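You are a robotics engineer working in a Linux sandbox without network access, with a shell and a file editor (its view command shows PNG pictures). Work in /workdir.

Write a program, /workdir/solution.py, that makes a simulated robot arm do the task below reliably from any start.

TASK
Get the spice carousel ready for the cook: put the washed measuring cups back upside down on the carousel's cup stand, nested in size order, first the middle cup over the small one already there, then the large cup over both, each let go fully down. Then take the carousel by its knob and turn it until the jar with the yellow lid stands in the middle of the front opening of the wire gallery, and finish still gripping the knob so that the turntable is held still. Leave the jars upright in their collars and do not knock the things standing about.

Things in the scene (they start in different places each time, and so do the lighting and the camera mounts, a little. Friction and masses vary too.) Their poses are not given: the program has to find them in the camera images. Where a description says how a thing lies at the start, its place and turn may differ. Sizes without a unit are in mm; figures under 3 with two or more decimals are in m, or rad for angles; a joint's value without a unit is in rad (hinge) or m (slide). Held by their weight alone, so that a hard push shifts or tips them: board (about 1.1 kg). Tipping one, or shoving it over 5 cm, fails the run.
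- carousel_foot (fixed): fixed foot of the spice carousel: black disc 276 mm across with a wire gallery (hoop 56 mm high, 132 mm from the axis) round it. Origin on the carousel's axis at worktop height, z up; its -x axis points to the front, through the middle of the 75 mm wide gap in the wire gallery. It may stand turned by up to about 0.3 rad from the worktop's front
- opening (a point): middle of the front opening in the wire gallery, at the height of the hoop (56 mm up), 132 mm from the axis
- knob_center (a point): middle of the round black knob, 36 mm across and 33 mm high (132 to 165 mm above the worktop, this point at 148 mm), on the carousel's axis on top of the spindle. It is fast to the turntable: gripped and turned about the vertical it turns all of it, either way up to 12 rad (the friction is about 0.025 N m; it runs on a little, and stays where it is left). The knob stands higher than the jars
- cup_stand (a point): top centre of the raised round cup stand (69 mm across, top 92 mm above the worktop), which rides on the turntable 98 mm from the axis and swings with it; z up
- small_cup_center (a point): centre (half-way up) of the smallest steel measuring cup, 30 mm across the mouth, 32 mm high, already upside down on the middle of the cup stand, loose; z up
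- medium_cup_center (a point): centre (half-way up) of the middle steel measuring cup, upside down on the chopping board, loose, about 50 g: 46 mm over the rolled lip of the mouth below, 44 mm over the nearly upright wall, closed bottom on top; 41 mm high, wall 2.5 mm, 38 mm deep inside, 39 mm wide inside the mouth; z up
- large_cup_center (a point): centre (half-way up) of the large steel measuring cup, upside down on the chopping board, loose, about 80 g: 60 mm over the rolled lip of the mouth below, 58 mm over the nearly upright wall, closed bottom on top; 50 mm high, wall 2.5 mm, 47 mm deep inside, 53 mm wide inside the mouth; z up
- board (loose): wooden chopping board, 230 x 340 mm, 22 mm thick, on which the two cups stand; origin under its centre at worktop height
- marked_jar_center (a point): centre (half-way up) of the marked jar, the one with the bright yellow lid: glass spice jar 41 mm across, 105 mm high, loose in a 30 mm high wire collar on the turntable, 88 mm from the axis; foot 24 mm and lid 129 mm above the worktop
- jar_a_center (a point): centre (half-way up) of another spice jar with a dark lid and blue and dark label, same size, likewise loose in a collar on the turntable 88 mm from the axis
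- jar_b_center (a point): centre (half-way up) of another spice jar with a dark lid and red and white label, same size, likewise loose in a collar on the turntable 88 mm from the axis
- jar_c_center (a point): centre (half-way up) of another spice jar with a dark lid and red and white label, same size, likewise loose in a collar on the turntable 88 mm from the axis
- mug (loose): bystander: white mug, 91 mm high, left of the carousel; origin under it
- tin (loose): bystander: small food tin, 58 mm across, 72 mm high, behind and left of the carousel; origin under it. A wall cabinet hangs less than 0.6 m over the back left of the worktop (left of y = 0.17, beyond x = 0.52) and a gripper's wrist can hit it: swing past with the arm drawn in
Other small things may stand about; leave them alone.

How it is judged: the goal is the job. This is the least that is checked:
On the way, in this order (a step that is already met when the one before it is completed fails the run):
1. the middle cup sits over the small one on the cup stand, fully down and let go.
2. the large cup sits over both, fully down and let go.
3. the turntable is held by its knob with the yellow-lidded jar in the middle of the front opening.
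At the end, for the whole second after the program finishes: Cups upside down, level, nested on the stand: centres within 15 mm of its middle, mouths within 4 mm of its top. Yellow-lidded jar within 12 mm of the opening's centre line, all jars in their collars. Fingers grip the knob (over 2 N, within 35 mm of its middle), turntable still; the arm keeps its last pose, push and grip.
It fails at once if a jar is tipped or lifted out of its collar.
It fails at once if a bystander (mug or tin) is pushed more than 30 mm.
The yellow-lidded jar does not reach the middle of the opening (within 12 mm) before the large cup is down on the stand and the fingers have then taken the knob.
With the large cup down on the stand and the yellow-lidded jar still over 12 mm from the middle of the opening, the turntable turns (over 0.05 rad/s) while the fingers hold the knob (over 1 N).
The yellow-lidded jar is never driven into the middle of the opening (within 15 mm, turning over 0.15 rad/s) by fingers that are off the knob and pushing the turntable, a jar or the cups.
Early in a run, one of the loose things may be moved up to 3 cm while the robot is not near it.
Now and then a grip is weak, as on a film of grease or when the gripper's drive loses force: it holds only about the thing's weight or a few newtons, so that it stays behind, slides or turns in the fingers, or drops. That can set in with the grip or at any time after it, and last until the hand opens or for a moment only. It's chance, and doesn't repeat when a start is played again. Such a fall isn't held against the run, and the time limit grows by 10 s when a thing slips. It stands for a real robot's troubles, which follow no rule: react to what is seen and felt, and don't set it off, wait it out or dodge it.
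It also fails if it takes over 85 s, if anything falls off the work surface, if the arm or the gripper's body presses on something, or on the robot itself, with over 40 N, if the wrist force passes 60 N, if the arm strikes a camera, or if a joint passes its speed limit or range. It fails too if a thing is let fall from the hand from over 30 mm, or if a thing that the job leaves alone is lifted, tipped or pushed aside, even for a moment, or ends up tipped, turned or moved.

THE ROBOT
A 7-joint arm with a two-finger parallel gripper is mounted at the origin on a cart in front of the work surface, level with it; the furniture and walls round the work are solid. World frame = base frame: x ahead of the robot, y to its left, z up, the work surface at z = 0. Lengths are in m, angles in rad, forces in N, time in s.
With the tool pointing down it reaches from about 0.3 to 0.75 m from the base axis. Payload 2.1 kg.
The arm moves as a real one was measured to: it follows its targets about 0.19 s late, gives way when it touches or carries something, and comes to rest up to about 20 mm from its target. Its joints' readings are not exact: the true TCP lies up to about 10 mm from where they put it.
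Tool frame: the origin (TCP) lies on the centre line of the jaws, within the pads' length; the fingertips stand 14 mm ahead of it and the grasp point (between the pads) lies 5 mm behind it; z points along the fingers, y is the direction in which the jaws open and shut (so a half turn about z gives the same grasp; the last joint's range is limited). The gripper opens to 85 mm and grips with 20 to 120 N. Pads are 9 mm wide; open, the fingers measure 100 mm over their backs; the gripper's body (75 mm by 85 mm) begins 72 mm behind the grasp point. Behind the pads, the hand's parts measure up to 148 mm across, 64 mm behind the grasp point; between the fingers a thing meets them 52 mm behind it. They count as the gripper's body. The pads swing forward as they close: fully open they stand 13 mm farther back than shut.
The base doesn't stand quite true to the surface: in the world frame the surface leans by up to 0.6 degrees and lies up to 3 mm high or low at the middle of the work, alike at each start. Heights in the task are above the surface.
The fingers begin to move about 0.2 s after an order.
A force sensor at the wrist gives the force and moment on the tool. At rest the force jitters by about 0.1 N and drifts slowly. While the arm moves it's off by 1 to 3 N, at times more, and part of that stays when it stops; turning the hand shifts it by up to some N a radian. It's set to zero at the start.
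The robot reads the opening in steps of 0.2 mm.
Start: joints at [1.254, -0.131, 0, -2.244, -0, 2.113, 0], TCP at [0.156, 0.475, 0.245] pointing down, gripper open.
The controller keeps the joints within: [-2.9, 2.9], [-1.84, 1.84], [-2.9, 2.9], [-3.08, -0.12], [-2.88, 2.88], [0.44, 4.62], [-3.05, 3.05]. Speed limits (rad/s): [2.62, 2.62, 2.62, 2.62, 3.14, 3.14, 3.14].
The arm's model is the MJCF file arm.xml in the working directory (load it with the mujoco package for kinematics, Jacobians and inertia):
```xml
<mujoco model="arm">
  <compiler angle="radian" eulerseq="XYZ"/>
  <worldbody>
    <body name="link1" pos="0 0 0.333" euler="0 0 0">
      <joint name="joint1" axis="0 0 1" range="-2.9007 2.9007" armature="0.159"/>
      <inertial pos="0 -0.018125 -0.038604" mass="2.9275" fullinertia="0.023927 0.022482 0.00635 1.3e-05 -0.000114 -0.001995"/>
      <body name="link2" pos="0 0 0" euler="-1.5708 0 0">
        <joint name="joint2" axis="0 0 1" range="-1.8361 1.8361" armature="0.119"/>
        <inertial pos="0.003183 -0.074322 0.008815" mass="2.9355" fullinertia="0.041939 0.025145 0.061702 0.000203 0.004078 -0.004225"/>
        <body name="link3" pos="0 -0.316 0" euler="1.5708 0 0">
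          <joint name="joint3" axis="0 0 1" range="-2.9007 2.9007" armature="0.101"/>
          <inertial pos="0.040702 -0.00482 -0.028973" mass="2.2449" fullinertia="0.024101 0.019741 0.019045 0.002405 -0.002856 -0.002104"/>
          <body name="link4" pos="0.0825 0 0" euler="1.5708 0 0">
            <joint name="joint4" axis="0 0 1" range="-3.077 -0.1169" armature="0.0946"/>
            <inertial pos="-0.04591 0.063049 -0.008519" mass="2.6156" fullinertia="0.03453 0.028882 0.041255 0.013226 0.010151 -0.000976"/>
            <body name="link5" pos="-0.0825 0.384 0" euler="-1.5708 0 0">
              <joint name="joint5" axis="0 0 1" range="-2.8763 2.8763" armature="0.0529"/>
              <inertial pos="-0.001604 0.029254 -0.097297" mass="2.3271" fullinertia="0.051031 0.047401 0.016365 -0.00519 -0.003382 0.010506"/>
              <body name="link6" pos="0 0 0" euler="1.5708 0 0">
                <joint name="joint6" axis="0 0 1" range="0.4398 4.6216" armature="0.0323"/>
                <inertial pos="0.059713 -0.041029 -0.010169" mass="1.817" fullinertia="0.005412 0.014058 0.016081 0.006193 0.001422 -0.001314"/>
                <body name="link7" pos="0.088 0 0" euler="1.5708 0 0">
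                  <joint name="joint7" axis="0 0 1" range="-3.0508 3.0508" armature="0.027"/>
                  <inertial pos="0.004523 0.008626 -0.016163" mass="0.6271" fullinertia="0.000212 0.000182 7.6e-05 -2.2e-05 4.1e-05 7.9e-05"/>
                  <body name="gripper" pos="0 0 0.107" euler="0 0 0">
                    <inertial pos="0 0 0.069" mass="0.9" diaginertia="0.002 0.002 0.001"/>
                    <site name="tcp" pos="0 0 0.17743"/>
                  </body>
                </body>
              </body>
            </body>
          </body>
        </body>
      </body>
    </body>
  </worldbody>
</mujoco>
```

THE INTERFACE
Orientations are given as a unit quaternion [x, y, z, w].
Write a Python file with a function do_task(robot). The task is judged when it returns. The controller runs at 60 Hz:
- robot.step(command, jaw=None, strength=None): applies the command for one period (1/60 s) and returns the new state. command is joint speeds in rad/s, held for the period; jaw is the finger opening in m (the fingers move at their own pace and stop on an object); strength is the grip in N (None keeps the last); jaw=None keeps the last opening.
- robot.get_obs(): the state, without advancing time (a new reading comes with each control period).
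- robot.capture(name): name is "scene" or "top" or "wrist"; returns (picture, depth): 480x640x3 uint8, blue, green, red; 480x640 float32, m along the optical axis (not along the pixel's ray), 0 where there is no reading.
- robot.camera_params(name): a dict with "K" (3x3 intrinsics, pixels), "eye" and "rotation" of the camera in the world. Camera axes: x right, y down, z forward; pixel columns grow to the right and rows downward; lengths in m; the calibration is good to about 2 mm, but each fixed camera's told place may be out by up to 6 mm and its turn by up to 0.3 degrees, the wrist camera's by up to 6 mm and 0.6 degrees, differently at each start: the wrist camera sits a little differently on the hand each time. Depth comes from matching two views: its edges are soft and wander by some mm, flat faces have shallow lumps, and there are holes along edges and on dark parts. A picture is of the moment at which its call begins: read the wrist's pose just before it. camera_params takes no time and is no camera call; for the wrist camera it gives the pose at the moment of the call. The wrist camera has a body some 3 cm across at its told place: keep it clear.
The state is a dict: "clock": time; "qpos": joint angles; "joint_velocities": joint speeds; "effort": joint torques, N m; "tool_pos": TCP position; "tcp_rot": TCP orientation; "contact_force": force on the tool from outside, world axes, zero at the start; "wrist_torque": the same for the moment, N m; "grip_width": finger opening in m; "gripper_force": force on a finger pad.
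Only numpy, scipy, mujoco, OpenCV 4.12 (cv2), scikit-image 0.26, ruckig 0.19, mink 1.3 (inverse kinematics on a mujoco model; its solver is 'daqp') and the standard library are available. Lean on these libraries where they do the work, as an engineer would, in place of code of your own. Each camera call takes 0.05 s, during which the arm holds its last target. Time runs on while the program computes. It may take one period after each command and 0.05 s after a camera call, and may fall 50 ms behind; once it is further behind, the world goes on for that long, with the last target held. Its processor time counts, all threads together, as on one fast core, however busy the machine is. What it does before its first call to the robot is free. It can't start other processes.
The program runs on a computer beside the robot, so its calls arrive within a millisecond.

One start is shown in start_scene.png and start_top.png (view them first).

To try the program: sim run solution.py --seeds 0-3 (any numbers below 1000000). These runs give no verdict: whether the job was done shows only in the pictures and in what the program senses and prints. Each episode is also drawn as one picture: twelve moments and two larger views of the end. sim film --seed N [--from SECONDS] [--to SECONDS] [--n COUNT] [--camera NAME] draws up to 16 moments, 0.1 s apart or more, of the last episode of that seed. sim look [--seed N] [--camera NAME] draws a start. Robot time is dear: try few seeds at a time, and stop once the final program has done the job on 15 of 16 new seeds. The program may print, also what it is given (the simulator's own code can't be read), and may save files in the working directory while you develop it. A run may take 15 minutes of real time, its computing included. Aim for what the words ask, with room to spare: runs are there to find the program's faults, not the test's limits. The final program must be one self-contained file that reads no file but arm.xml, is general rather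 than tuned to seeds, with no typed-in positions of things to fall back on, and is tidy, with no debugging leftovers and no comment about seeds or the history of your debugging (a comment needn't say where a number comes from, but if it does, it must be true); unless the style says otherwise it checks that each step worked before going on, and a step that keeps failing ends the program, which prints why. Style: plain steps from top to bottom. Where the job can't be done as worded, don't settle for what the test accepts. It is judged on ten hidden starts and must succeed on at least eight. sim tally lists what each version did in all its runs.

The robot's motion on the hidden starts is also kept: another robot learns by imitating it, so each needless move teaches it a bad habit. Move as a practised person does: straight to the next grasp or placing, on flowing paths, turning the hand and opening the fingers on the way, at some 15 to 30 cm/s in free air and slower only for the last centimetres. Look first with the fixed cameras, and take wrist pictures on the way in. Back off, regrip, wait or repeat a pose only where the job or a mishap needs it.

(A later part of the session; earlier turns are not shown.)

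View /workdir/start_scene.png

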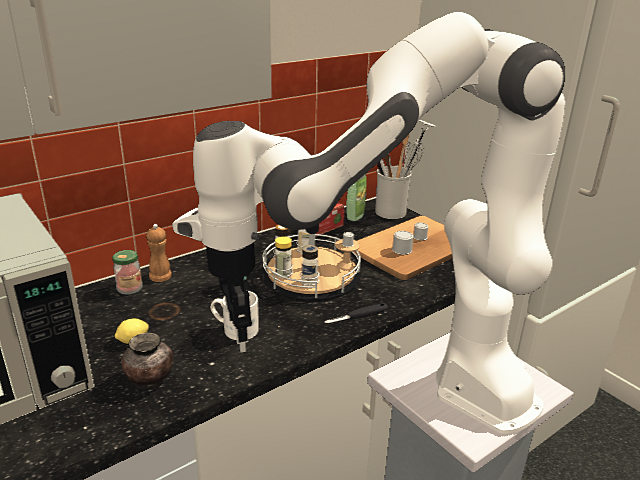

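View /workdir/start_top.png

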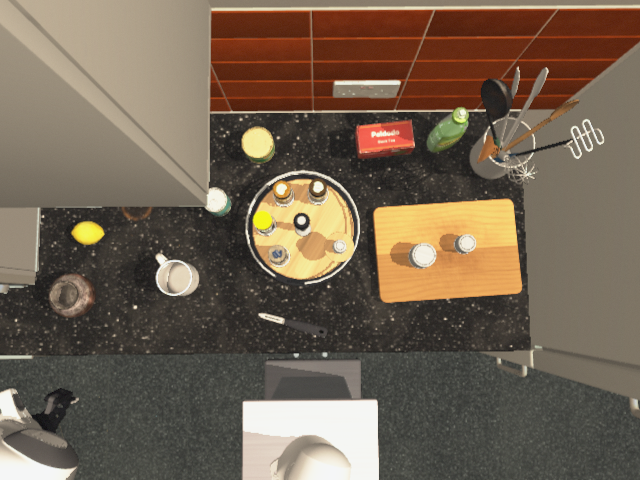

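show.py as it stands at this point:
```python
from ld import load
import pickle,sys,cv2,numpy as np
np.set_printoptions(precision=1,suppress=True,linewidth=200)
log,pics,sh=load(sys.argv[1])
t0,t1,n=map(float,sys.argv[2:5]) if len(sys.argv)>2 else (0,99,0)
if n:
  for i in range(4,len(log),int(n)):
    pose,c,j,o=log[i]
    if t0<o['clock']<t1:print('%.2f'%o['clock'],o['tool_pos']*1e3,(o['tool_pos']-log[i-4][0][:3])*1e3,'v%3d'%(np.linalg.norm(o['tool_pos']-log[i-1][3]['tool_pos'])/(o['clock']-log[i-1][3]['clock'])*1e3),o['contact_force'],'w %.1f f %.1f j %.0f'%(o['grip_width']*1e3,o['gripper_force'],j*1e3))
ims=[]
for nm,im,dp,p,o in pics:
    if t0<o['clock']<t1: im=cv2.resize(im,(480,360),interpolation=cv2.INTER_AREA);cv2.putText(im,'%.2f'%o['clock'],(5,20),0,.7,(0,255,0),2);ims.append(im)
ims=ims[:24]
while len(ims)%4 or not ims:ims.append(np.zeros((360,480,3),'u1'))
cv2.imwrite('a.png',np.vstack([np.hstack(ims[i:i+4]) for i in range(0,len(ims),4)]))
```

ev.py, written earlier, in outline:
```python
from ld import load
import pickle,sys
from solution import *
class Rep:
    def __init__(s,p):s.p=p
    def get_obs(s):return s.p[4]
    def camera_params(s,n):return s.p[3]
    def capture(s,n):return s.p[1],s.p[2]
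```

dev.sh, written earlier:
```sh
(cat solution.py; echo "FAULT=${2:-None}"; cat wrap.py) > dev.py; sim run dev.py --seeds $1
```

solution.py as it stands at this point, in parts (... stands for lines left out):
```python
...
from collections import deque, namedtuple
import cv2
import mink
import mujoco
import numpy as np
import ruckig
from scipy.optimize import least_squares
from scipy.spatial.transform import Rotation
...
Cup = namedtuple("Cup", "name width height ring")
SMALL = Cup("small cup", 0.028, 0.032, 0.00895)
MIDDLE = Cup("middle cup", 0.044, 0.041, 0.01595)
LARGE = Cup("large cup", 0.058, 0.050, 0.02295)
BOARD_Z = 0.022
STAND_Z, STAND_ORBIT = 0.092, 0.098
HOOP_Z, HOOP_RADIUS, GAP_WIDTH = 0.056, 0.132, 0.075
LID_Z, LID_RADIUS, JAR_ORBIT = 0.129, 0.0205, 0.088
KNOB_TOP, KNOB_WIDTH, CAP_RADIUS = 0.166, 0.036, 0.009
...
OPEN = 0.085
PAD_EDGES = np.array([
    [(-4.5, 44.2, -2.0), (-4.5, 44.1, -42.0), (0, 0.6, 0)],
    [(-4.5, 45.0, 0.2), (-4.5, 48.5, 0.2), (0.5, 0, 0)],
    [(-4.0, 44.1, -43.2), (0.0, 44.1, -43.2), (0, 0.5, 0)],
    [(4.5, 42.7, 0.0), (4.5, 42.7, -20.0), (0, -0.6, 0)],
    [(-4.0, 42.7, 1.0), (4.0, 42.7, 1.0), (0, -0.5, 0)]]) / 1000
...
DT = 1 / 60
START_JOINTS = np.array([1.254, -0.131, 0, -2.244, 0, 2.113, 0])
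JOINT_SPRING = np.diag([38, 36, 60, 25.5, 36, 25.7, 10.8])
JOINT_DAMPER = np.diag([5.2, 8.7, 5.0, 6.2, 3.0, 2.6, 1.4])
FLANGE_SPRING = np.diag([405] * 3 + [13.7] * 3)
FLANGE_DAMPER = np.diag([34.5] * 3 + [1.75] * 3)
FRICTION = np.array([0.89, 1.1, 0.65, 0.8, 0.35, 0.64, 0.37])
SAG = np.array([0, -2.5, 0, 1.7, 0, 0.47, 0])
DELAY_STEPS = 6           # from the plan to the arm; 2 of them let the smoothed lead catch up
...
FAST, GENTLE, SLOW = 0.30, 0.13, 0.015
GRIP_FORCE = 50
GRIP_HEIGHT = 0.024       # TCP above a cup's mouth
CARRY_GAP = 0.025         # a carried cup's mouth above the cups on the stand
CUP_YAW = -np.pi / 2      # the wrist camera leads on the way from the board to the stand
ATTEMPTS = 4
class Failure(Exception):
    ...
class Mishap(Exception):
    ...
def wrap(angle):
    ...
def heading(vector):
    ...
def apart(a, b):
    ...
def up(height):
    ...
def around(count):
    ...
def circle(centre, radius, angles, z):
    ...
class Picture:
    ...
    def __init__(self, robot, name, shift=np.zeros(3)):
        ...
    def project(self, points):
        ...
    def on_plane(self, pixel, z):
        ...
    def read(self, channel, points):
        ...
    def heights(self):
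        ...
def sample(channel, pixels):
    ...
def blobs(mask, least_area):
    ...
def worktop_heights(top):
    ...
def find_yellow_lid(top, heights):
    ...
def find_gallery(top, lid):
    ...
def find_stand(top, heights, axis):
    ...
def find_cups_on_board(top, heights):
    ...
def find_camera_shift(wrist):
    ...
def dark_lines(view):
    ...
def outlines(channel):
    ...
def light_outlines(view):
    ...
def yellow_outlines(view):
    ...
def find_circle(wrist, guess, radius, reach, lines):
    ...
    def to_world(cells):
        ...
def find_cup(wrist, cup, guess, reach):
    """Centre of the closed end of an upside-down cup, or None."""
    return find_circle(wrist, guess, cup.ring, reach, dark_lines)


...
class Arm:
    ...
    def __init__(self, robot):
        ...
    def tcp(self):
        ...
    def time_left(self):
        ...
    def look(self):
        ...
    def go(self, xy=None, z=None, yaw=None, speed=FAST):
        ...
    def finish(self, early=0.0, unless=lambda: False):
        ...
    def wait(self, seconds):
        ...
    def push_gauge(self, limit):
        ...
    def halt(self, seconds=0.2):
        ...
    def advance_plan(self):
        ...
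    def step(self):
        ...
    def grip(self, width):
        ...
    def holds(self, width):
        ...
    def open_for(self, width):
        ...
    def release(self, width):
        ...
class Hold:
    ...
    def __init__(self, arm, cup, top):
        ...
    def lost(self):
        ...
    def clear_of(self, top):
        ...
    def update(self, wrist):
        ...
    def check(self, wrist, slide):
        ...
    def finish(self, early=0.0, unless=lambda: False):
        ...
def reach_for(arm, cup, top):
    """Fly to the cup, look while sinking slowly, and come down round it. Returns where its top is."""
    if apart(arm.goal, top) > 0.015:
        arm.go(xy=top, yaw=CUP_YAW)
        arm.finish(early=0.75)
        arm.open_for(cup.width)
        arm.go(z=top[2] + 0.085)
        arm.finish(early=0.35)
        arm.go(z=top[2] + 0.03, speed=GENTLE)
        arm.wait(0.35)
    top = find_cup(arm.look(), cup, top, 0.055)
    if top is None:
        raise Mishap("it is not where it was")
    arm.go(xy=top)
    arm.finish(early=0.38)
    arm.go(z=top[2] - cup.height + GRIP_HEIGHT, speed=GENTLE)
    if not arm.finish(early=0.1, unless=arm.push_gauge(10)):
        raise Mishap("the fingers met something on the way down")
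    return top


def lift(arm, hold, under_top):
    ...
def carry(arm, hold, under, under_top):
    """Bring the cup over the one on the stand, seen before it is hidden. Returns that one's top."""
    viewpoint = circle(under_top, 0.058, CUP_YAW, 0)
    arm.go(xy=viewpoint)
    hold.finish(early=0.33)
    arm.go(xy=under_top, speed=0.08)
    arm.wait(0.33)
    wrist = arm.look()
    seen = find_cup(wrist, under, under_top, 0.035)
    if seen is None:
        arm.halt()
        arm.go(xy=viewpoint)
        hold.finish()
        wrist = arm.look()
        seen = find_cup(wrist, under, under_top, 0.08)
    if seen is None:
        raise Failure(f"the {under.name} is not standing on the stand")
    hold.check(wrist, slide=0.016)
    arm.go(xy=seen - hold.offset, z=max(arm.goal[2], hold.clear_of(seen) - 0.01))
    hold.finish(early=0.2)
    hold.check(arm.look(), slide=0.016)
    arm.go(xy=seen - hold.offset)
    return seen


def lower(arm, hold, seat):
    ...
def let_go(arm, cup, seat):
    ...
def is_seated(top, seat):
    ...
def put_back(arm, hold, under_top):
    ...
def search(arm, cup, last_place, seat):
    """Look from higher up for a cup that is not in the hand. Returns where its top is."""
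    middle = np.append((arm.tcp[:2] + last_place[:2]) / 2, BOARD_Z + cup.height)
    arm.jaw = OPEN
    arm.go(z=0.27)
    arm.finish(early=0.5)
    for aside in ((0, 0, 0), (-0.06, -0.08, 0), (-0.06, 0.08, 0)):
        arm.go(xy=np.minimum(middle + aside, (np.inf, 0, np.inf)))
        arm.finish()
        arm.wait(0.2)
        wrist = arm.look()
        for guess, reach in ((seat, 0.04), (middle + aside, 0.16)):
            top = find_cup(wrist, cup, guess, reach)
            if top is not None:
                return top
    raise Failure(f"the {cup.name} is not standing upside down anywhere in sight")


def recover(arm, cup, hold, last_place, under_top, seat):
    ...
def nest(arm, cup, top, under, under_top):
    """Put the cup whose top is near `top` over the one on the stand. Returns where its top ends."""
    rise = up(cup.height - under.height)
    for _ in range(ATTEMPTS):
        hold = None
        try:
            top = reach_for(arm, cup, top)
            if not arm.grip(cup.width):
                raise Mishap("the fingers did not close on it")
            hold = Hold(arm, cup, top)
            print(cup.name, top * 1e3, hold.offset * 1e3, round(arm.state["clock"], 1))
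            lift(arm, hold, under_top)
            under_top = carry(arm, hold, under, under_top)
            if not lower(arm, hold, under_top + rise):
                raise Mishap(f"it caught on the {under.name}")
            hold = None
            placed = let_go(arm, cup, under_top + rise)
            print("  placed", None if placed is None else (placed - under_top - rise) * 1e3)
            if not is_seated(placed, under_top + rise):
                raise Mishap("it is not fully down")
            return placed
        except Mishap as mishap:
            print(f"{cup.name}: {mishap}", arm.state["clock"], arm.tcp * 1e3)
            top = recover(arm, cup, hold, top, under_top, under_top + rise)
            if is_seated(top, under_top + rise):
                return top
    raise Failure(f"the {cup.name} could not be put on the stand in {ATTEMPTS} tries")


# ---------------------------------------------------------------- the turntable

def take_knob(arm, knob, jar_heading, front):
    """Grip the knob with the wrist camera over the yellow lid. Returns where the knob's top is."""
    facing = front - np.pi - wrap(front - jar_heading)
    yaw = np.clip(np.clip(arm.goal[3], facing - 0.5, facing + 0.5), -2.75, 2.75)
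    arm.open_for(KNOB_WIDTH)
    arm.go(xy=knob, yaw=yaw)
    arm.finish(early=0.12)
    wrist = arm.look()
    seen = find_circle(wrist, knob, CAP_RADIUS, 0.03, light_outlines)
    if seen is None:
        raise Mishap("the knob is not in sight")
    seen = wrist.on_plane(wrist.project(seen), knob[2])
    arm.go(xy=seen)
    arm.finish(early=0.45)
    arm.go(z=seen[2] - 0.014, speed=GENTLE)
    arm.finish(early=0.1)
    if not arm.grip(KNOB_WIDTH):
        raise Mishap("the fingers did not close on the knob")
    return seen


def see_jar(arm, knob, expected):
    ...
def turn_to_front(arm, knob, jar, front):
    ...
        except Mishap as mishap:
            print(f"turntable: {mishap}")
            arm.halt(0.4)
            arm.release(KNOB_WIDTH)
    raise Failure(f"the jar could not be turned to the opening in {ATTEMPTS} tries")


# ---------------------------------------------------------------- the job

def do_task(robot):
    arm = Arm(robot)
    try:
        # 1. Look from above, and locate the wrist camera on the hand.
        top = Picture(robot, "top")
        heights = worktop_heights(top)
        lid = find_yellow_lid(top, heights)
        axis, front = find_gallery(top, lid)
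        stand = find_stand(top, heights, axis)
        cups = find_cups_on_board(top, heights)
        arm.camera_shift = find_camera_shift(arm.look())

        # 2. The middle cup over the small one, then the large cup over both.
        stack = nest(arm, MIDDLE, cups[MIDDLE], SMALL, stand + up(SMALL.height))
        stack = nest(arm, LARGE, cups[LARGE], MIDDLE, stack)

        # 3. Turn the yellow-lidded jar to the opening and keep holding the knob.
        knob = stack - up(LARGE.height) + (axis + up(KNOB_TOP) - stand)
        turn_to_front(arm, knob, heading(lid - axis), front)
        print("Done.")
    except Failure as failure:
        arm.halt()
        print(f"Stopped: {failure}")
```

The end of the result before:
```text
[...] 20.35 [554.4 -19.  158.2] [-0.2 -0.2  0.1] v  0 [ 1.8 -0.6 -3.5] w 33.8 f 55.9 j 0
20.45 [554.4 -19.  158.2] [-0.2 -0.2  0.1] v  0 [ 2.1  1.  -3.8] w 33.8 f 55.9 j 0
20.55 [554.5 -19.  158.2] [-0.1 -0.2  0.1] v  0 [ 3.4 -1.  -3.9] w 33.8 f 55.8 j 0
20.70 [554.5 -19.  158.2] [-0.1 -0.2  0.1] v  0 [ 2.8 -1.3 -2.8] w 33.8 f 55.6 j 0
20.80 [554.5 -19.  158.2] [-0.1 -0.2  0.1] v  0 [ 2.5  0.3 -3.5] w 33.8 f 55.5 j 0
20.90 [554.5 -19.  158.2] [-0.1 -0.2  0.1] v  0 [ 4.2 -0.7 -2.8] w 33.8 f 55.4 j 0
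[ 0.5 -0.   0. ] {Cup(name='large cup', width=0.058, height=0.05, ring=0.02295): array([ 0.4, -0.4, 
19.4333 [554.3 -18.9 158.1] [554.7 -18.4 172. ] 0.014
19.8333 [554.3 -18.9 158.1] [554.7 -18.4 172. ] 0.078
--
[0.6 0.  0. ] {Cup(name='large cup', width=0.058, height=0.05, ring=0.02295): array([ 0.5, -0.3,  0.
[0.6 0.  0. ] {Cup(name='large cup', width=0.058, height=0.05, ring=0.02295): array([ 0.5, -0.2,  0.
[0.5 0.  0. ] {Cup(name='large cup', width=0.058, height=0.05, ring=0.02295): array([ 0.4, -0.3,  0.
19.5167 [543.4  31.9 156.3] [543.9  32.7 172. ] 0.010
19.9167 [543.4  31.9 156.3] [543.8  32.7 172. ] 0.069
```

```bash
cd /workdir; sed -i 's/arm.go(xy=under_top, speed=0.08)/arm.go(xy=under_top, speed=0.1)/' solution.py; f(){ sh dev.sh "$@" | grep -v -e moved -e drawn -e '1 run' | cut -c1-150; }; f 12 "(.044,lambda p,o:p[2]>.15,.004,16)"; f 16 "(.058,lambda p,o:p[2]>.17 and p[1]>-.35,.004,16)";  f 17 "(.044,lambda p,o:p[2]>.16 and p[1]>-.27,.004,16)"; f 18 "(.058,lambda p,o:p[2]>.17 and p[1]>-.2,.004,16)"
```

```text
seed 12: ran (13.59 s, 0.06 s of it while the program computed)
  peaks (forces smoothed over 0.04 s; joint_speed as a share of its limit): {'wrist_N': 5.95, 'joint_speed': 0.34}
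  printed:
    middle cup [ 531.5 -350.6   69.3] [-0.3  1.6 17. ] 5.4
    FAULT 6.1917
    middle cup: it dropped 6.7583 [ 515.4 -223.8  173.5]
    Stopped: the middle cup is not standing upside down anywhere in sight
    finished 12.1 grip 0.0 85.0
    tag 67602
seed 16: ran (27.78 s, 0.12 s of it while the program computed)
  peaks (forces smoothed over 0.04 s; joint_speed as a share of its limit): {'wrist_N': 8.72, 'joint_speed': 0.38}
  printed:
    middle cup [ 432.1 -353.9   67.5] [-0.4  1.4 16.9] 5.2
      down [1.7 0.  1.2]
      placed [ 1.1 -0.6  0.3]
    large cup [ 466.6 -247.8   76.2] [-0.3  1.3 26.1] 12.3
    FAULT 13.275
    large cup: it slipped in the fingers 14.125 [ 559.8 -130.1  186.3]
    large cup [ 506.4 -210.5   76.4] [-0.2  1.6 26.2] 19.1
      down [1.  0.3 0.7]
      placed [0.7 0.2 0.9]
      turn 0.068 -0.000 54  turn 0.000 0.000 54Done.
    finished 26.3 grip 53.6 33.9
    tag 16922
seed 17: ran (29.52 s, 0.06 s of it while the program computed)
  peaks (forces smoothed over 0.04 s; joint_speed as a share of its limit): {'wrist_N': 27.09, 'joint_speed': 0.37}
  printed:
    middle cup [ 449.5 -287.4   67.5] [-0.2  1.  16.8] 5.1
    FAULT 6.125
    middle cup: it slipped in the fingers 6.8583 [ 529.3 -156.7  173.1]
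    middle cup: the fingers met something on the way down 14.2417 [561.1 -10.8  93.2]
    middle cup: the fingers met something on the way down 17.775 [563.4 -11.1  93. ]
    middle cup: the fingers met something on the way down 23.6583 [563.3  -8.7  92.9]
    Stopped: the middle cup could not be put on the stand in 4 tries
    finished 28.1 grip 0.0 85.0
    tag 50009
seed 18: ran (28.82 s, 0.3 s of it while the program computed)
  peaks (forces smoothed over 0.04 s; joint_speed as a share of its limit): {'wrist_N': 33.98, 'joint_speed': 0.39}
  printed:
    middle cup [ 422.3 -379.7   67.5] [-0.2  1.3 17.6] 5.4
      down [0.7 0.3 0.5]
      placed [ 0.3 -0.   0.6]
    large cup [ 415.8 -267.    75.4] [-0.2  1.2 26.4] 12.7
    FAULT 14.1
    large cup: it slipped in the fingers 14.6167 [ 532.6 -133.6  186.8]
    large cup: it is not where it was 18.9167 [551.6 -59.6  96.6]
    large cup: it is not where it was 22.15 [ 511.6 -111.5   91.2]
    large cup: it is not where it was 25.225 [529.7 -89.9  90.7]
    Stopped: the large cup could not be put on the stand in 4 tries
    finished 27.4 grip 0.0 85.0
    tag 56952
```

```bash
cd /workdir; python show.py 67602 6 99 0; cp a.png b.png; python show.py 50009 6.5 20 0; cp a.png c.png; python show.py 56952 14 99 0;  python -c "
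import cv2,numpy as np
cv2.imwrite('a.png',np.vstack([cv2.imread(f)[:720] for f in('b.png','c.png','a.png')]))"
```

View /workdir/a.png

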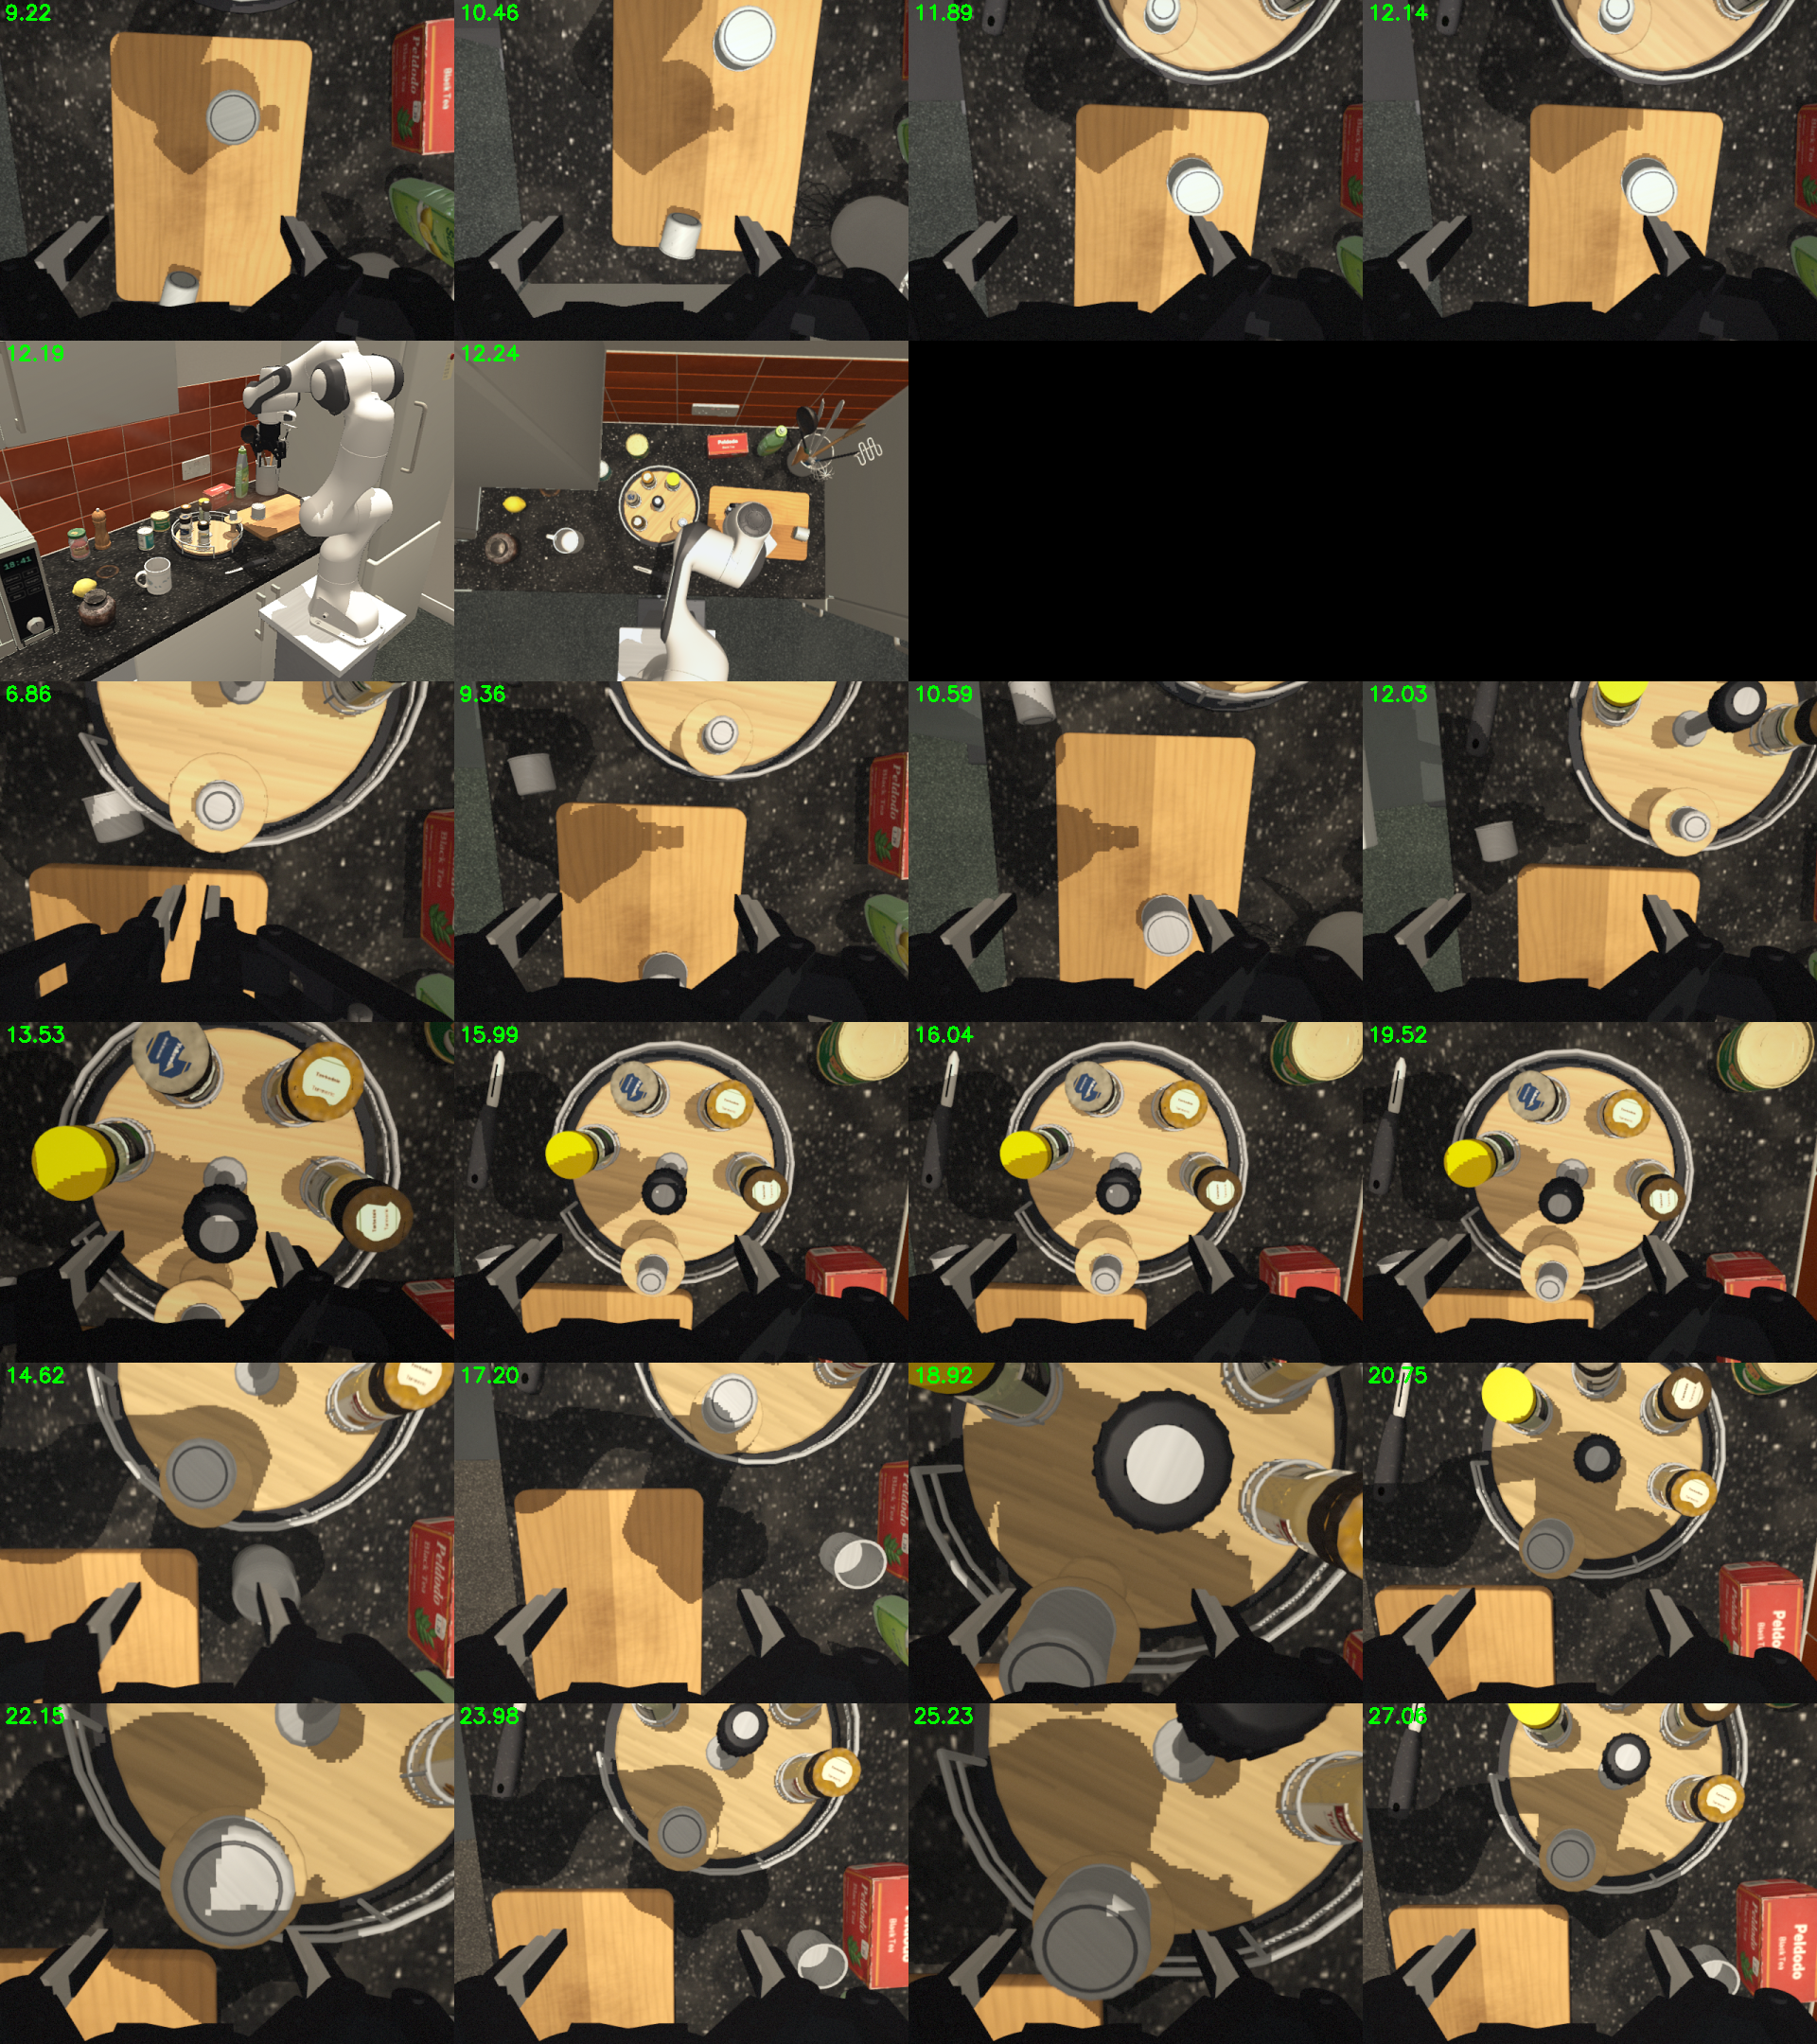

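```bash
cd /workdir; python - <<'E'
s=open('solution.py').read()
def rep(a,b):
    global s
    assert s.count(a)==1,a
    s=s.replace(a,b)
rep('''    return find_circle(wrist, guess, cup.ring, reach, dark_lines)
''','''    top = find_circle(wrist, guess, cup.ring, reach, dark_lines)
    if top is None:
        return None
    # A circle of another size gives a height that the depth picture contradicts.
    heights = wrist.read(wrist.heights(), circle(top, cup.ring / 2, around(24), top[2]))
    return None if np.mean(np.abs(heights - top[2]) > 0.008) > 0.5 else top


def find_stray_cup(wrist, cup):
    """Top of the cup if it stands upside down anywhere in sight on the board or worktop, or None."""
    heights = wrist.heights()
    level = (heights > cup.height - 0.008) & (heights < cup.height + BOARD_Z + 0.018)
    steel = cv2.inRange(cv2.cvtColor(wrist.image, cv2.COLOR_BGR2HSV), (0, 0, 45), (180, 90, 255))
    for pixel, mask in blobs(cv2.erode(steel * level, np.ones((3, 3))), 300):
        top = find_cup(wrist, cup, wrist.on_plane(pixel, np.median(heights[mask])), 0.03)
        if top is not None:
            return top
    return None
''')
rep('''        for guess, reach in ((seat, 0.04), (middle + aside, 0.16)):
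            top = find_cup(wrist, cup, guess, reach)
            if top is not None:
                return top
''','''        for top in (find_cup(wrist, cup, seat, 0.04), find_stray_cup(wrist, cup)):
            if top is not None:
                return top
''')
rep("middle = np.append((arm.tcp[:2] + last_place[:2]) / 2, BOARD_Z + cup.height)","middle = (arm.tcp[:2] + last_place[:2]) / 2")
rep('''((0, 0, 0), (-0.06, -0.08, 0), (-0.06, 0.08, 0)):
        arm.go(xy=np.minimum(middle + aside, (np.inf, 0, np.inf)))''','''((0, 0), (-0.05, -0.07), (-0.05, 0.07)):
        arm.go(xy=middle + aside)''')
rep("if apart(arm.goal, top) > 0.015:\n        arm.go(xy=top, yaw","if apart(arm.goal, top) > 0.015 or arm.goal[2] > top[2] + 0.1:\n        arm.go(xy=top, yaw")
import re
s=re.sub(r'\n *print\("  (moved|down|placed)".*','',s)
s=re.sub(r'\n *print\(cup.name, top.*','',s)
rep(''', arm.state["clock"], arm.tcp * 1e3)''',')')
a=s.index('def take_knob');b=s.index('# ---------------------------------------------------------------- the job')
s=s[:a]+'''def plan_turn(yaw_now, jar, front):
    """The hand's yaw for gripping and the turn that follows, whichever way turns the hand less.

    The wrist camera stays on the yellow jar's side, and the last joint within its range.
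    """
    plans = []
    for turn in (front - jar) % (2 * np.pi) - np.array([0, 2 * np.pi]):
        facing_jar = front - np.pi - turn
        yaw = np.clip(np.clip(yaw_now, facing_jar - 0.7, facing_jar + 0.7), -2.7, 2.7)
        if abs(yaw - facing_jar) < 1.0:
            plans.append((abs(yaw - yaw_now) + abs(turn), yaw, turn))
    return min(plans)[1:]


def take_knob(arm, knob, yaw):
    """Fly to the knob, look, come down and grip it. Returns where its top is."""
    arm.open_for(KNOB_WIDTH)
    arm.go(xy=knob, yaw=yaw)
    arm.finish(early=0.12)
    wrist = arm.look()
    cap = find_circle(wrist, knob, CAP_RADIUS, 0.03, light_outlines)
    if cap is None:
        raise Mishap("the knob is not in sight")
    knob = wrist.on_plane(wrist.project(cap), knob[2])
    arm.go(xy=knob)
    arm.finish(early=0.45)
    arm.go(z=knob[2] - 0.015, speed=GENTLE)
    if not arm.finish(early=0.1, unless=arm.push_gauge(10)) or not arm.grip(KNOB_WIDTH):
        raise Mishap("the fingers did not close on the knob")
    return knob


class JarWatch:
    """Follows the yellow-lidded jar's heading from the axis while the hand holds the knob."""

    def __init__(self, arm, jar):
        self.arm, self.jar = arm, jar
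        self.knob = self.bearing = None

    def start(self, knob):
        """Note where the jar stands relative to the hand that has just gripped."""
        self.knob, self.bearing = knob, self.jar - self.arm.goal[3]
        self.bearing += self.slip()

    def slip(self):
        """Look; how far the jar has moved relative to the hand since the grip."""
        wrist = self.arm.look()
        expected = heading(wrist.hand.as_matrix()[:, 0]) + self.bearing
        guess = circle(self.knob, JAR_ORBIT, expected, self.knob[2] - KNOB_TOP + LID_Z)
        lid = find_circle(wrist, guess, LID_RADIUS, 0.05, yellow_outlines)
        if lid is None or abs(apart(lid, self.knob) - JAR_ORBIT) > 0.01:
            raise Mishap("the yellow lid is not in sight in its collar")
        self.jar = heading(lid - self.knob)
        return wrap(self.jar - expected)

    def follow(self, seconds):
        self.arm.wait(seconds)
        if abs(self.slip()) > 0.12:
            raise Mishap("the knob slipped in the fingers")


def turn_to_front(arm, knob, jar, front):
    """Turn the knob until the yellow-lidded jar is at the heading `front`, and keep hold of it."""
    watch = JarWatch(arm, jar)
    for _ in range(ATTEMPTS):
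        try:
            yaw, turn = plan_turn(arm.goal[3], watch.jar, front)
            knob = take_knob(arm, knob, yaw)
            watch.start(knob)
            turn += wrap(front - watch.jar - turn)
            for _ in range(ATTEMPTS):
                arm.go(yaw=arm.goal[3] + turn, speed=0.25)
                while arm.time_left > 0.4:
                    watch.follow(0.35)
                watch.follow(arm.time_left + 0.3)
                if arm.state["gripper_force"] < 8 or not arm.holds(KNOB_WIDTH):
                    raise Mishap("the grip on the knob is weak")
                turn = wrap(front - watch.jar)
                if abs(turn) * JAR_ORBIT < 0.004 and np.abs(arm.state["joint_velocities"]).max() < 0.02:
                    return
            raise Mishap("the jar does not settle in the opening")
        except Mishap as mishap:
            print(f"turntable: {mishap}")
            arm.halt(0.4)
            arm.release(KNOB_WIDTH)
    raise Failure(f"the jar could not be turned to the opening in {ATTEMPTS} tries")


'''+s[b:]
rep('''        arm.camera_shift = find_camera_shift(arm.look())
''','''        arm.camera_shift = find_camera_shift(arm.look())
        if abs(wrap(front - heading(lid - axis))) * JAR_ORBIT < 0.012:
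            print("Note: the yellow-lidded jar starts within 12 mm of the middle of the opening.")
''')
rep('''        knob = stack - up(LARGE.height) + (axis''','''        #    The knob is placed from the stack, which takes out the top camera's error.
        knob = stack - up(LARGE.height) + (axis''')
open('solution.py','w').write(s)
w=open('wrap.py').read()
w=w.replace("def do_task(robot):","""_lg = let_go; _rf = reach_for; _ck = Hold.check
def let_go(arm, cup, seat):
    t = _lg(arm, cup, seat); print('  placed', cup.name, None if t is None else (t - seat) * 1e3, end=''); return t
def reach_for(arm, cup, top):
    t = _rf(arm, cup, top); print('  reach', (t - top) * 1e3, end=''); return t
def _c(self, wrist, slide):
    try: _ck(self, wrist, slide)
    finally:
        m = (self.offset - self.first_offset) * 1e3
        if np.abs(m).max() > .8: print('  SLID', m, end='')
Hold.check = _c
def do_task(robot):""")
open('wrap.py','w').write(w)
E
cat > ev5.py <<'E'
from ev import *
for tag,cup in(('67602',MIDDLE),('50009',MIDDLE),('50009',LARGE),('67602',LARGE),('56952',LARGE),('16922',LARGE)):
    log,pics,sh=load(tag)
    for p in pics[2:]:
        if p[0]=='wrist' and p[4]['tool_pos'][2]>.26:
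            t=find_stray_cup(pic(p,sh),cup);print(tag,cup.name,p[4]['clock'],None if t is None else t*1e3)
for j in(-33,-10,10,20,60,100,140,185,200,270):
    print(j,[np.round(plan_turn(-1.57,np.radians(j),np.radians(f)),2).tolist() for f in(163,180,197)])
E
python ev5.py
```

```text
67602 middle cup 9.225 None
67602 middle cup 10.4583 None
67602 middle cup 11.8917 None
67602 middle cup 12.1417 None
50009 middle cup 9.3583 None
50009 middle cup 10.5917 None
50009 middle cup 12.025 None
50009 middle cup 15.9917 None
50009 middle cup 16.0417 None
50009 middle cup 19.525 None
50009 middle cup 20.7583 None
50009 middle cup 21.9583 None
50009 middle cup 25.4083 None
50009 middle cup 26.6417 None
50009 middle cup 27.825 None
50009 middle cup 28.075 None
50009 large cup 9.3583 None
50009 large cup 10.5917 [ 483.9 -406.7   79.5]
50009 large cup 12.025 None
50009 large cup 15.9917 None
50009 large cup 16.0417 None
50009 large cup 19.525 None
50009 large cup 20.7583 None
50009 large cup 21.9583 None
50009 large cup 25.4083 None
50009 large cup 26.6417 None
50009 large cup 27.825 None
50009 large cup 28.075 None
67602 large cup 9.225 [ 542.3 -222.    77. ]
67602 large cup 10.4583 [ 541.1 -221.8   75.1]
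67602 large cup 11.8917 [ 543.3 -220.7   78.2]
67602 large cup 12.1417 [ 543.3 -220.6   78.1]
56952 large cup 17.2 None
56952 large cup 20.75 None
56952 large cup 23.9833 None
56952 large cup 27.0583 None
56952 large cup 27.3667 None
16922 large cup 16.6583 [ 506.9 -211.9   77. ]
-33 [[1.87, -2.86], [1.87, -2.57], [1.87, -2.27]]
-10 [[-2.62, 3.02], [-2.62, 3.32], [-2.62, 3.61]]
10 [[-2.27, 2.67], [-2.27, 2.97], [-2.27, 3.26]]
20 [[-2.09, 2.5], [-2.09, 2.79], [-2.09, 3.09]]
60 [[-1.57, 1.8], [-1.57, 2.09], [-1.57, 2.39]]
100 [[-1.57, 1.1], [-1.57, 1.4], [-1.57, 1.69]]
140 [[-1.4, 0.4], [-1.4, 0.7], [-1.4, 0.99]]
185 [[-0.61, -0.38], [-0.61, -0.09], [-0.61, 0.21]]
200 [[-0.35, -0.65], [-0.35, -0.35], [-0.35, -0.05]]
270 [[0.87, -1.87], [0.87, -1.57], [0.87, -1.27]]
```

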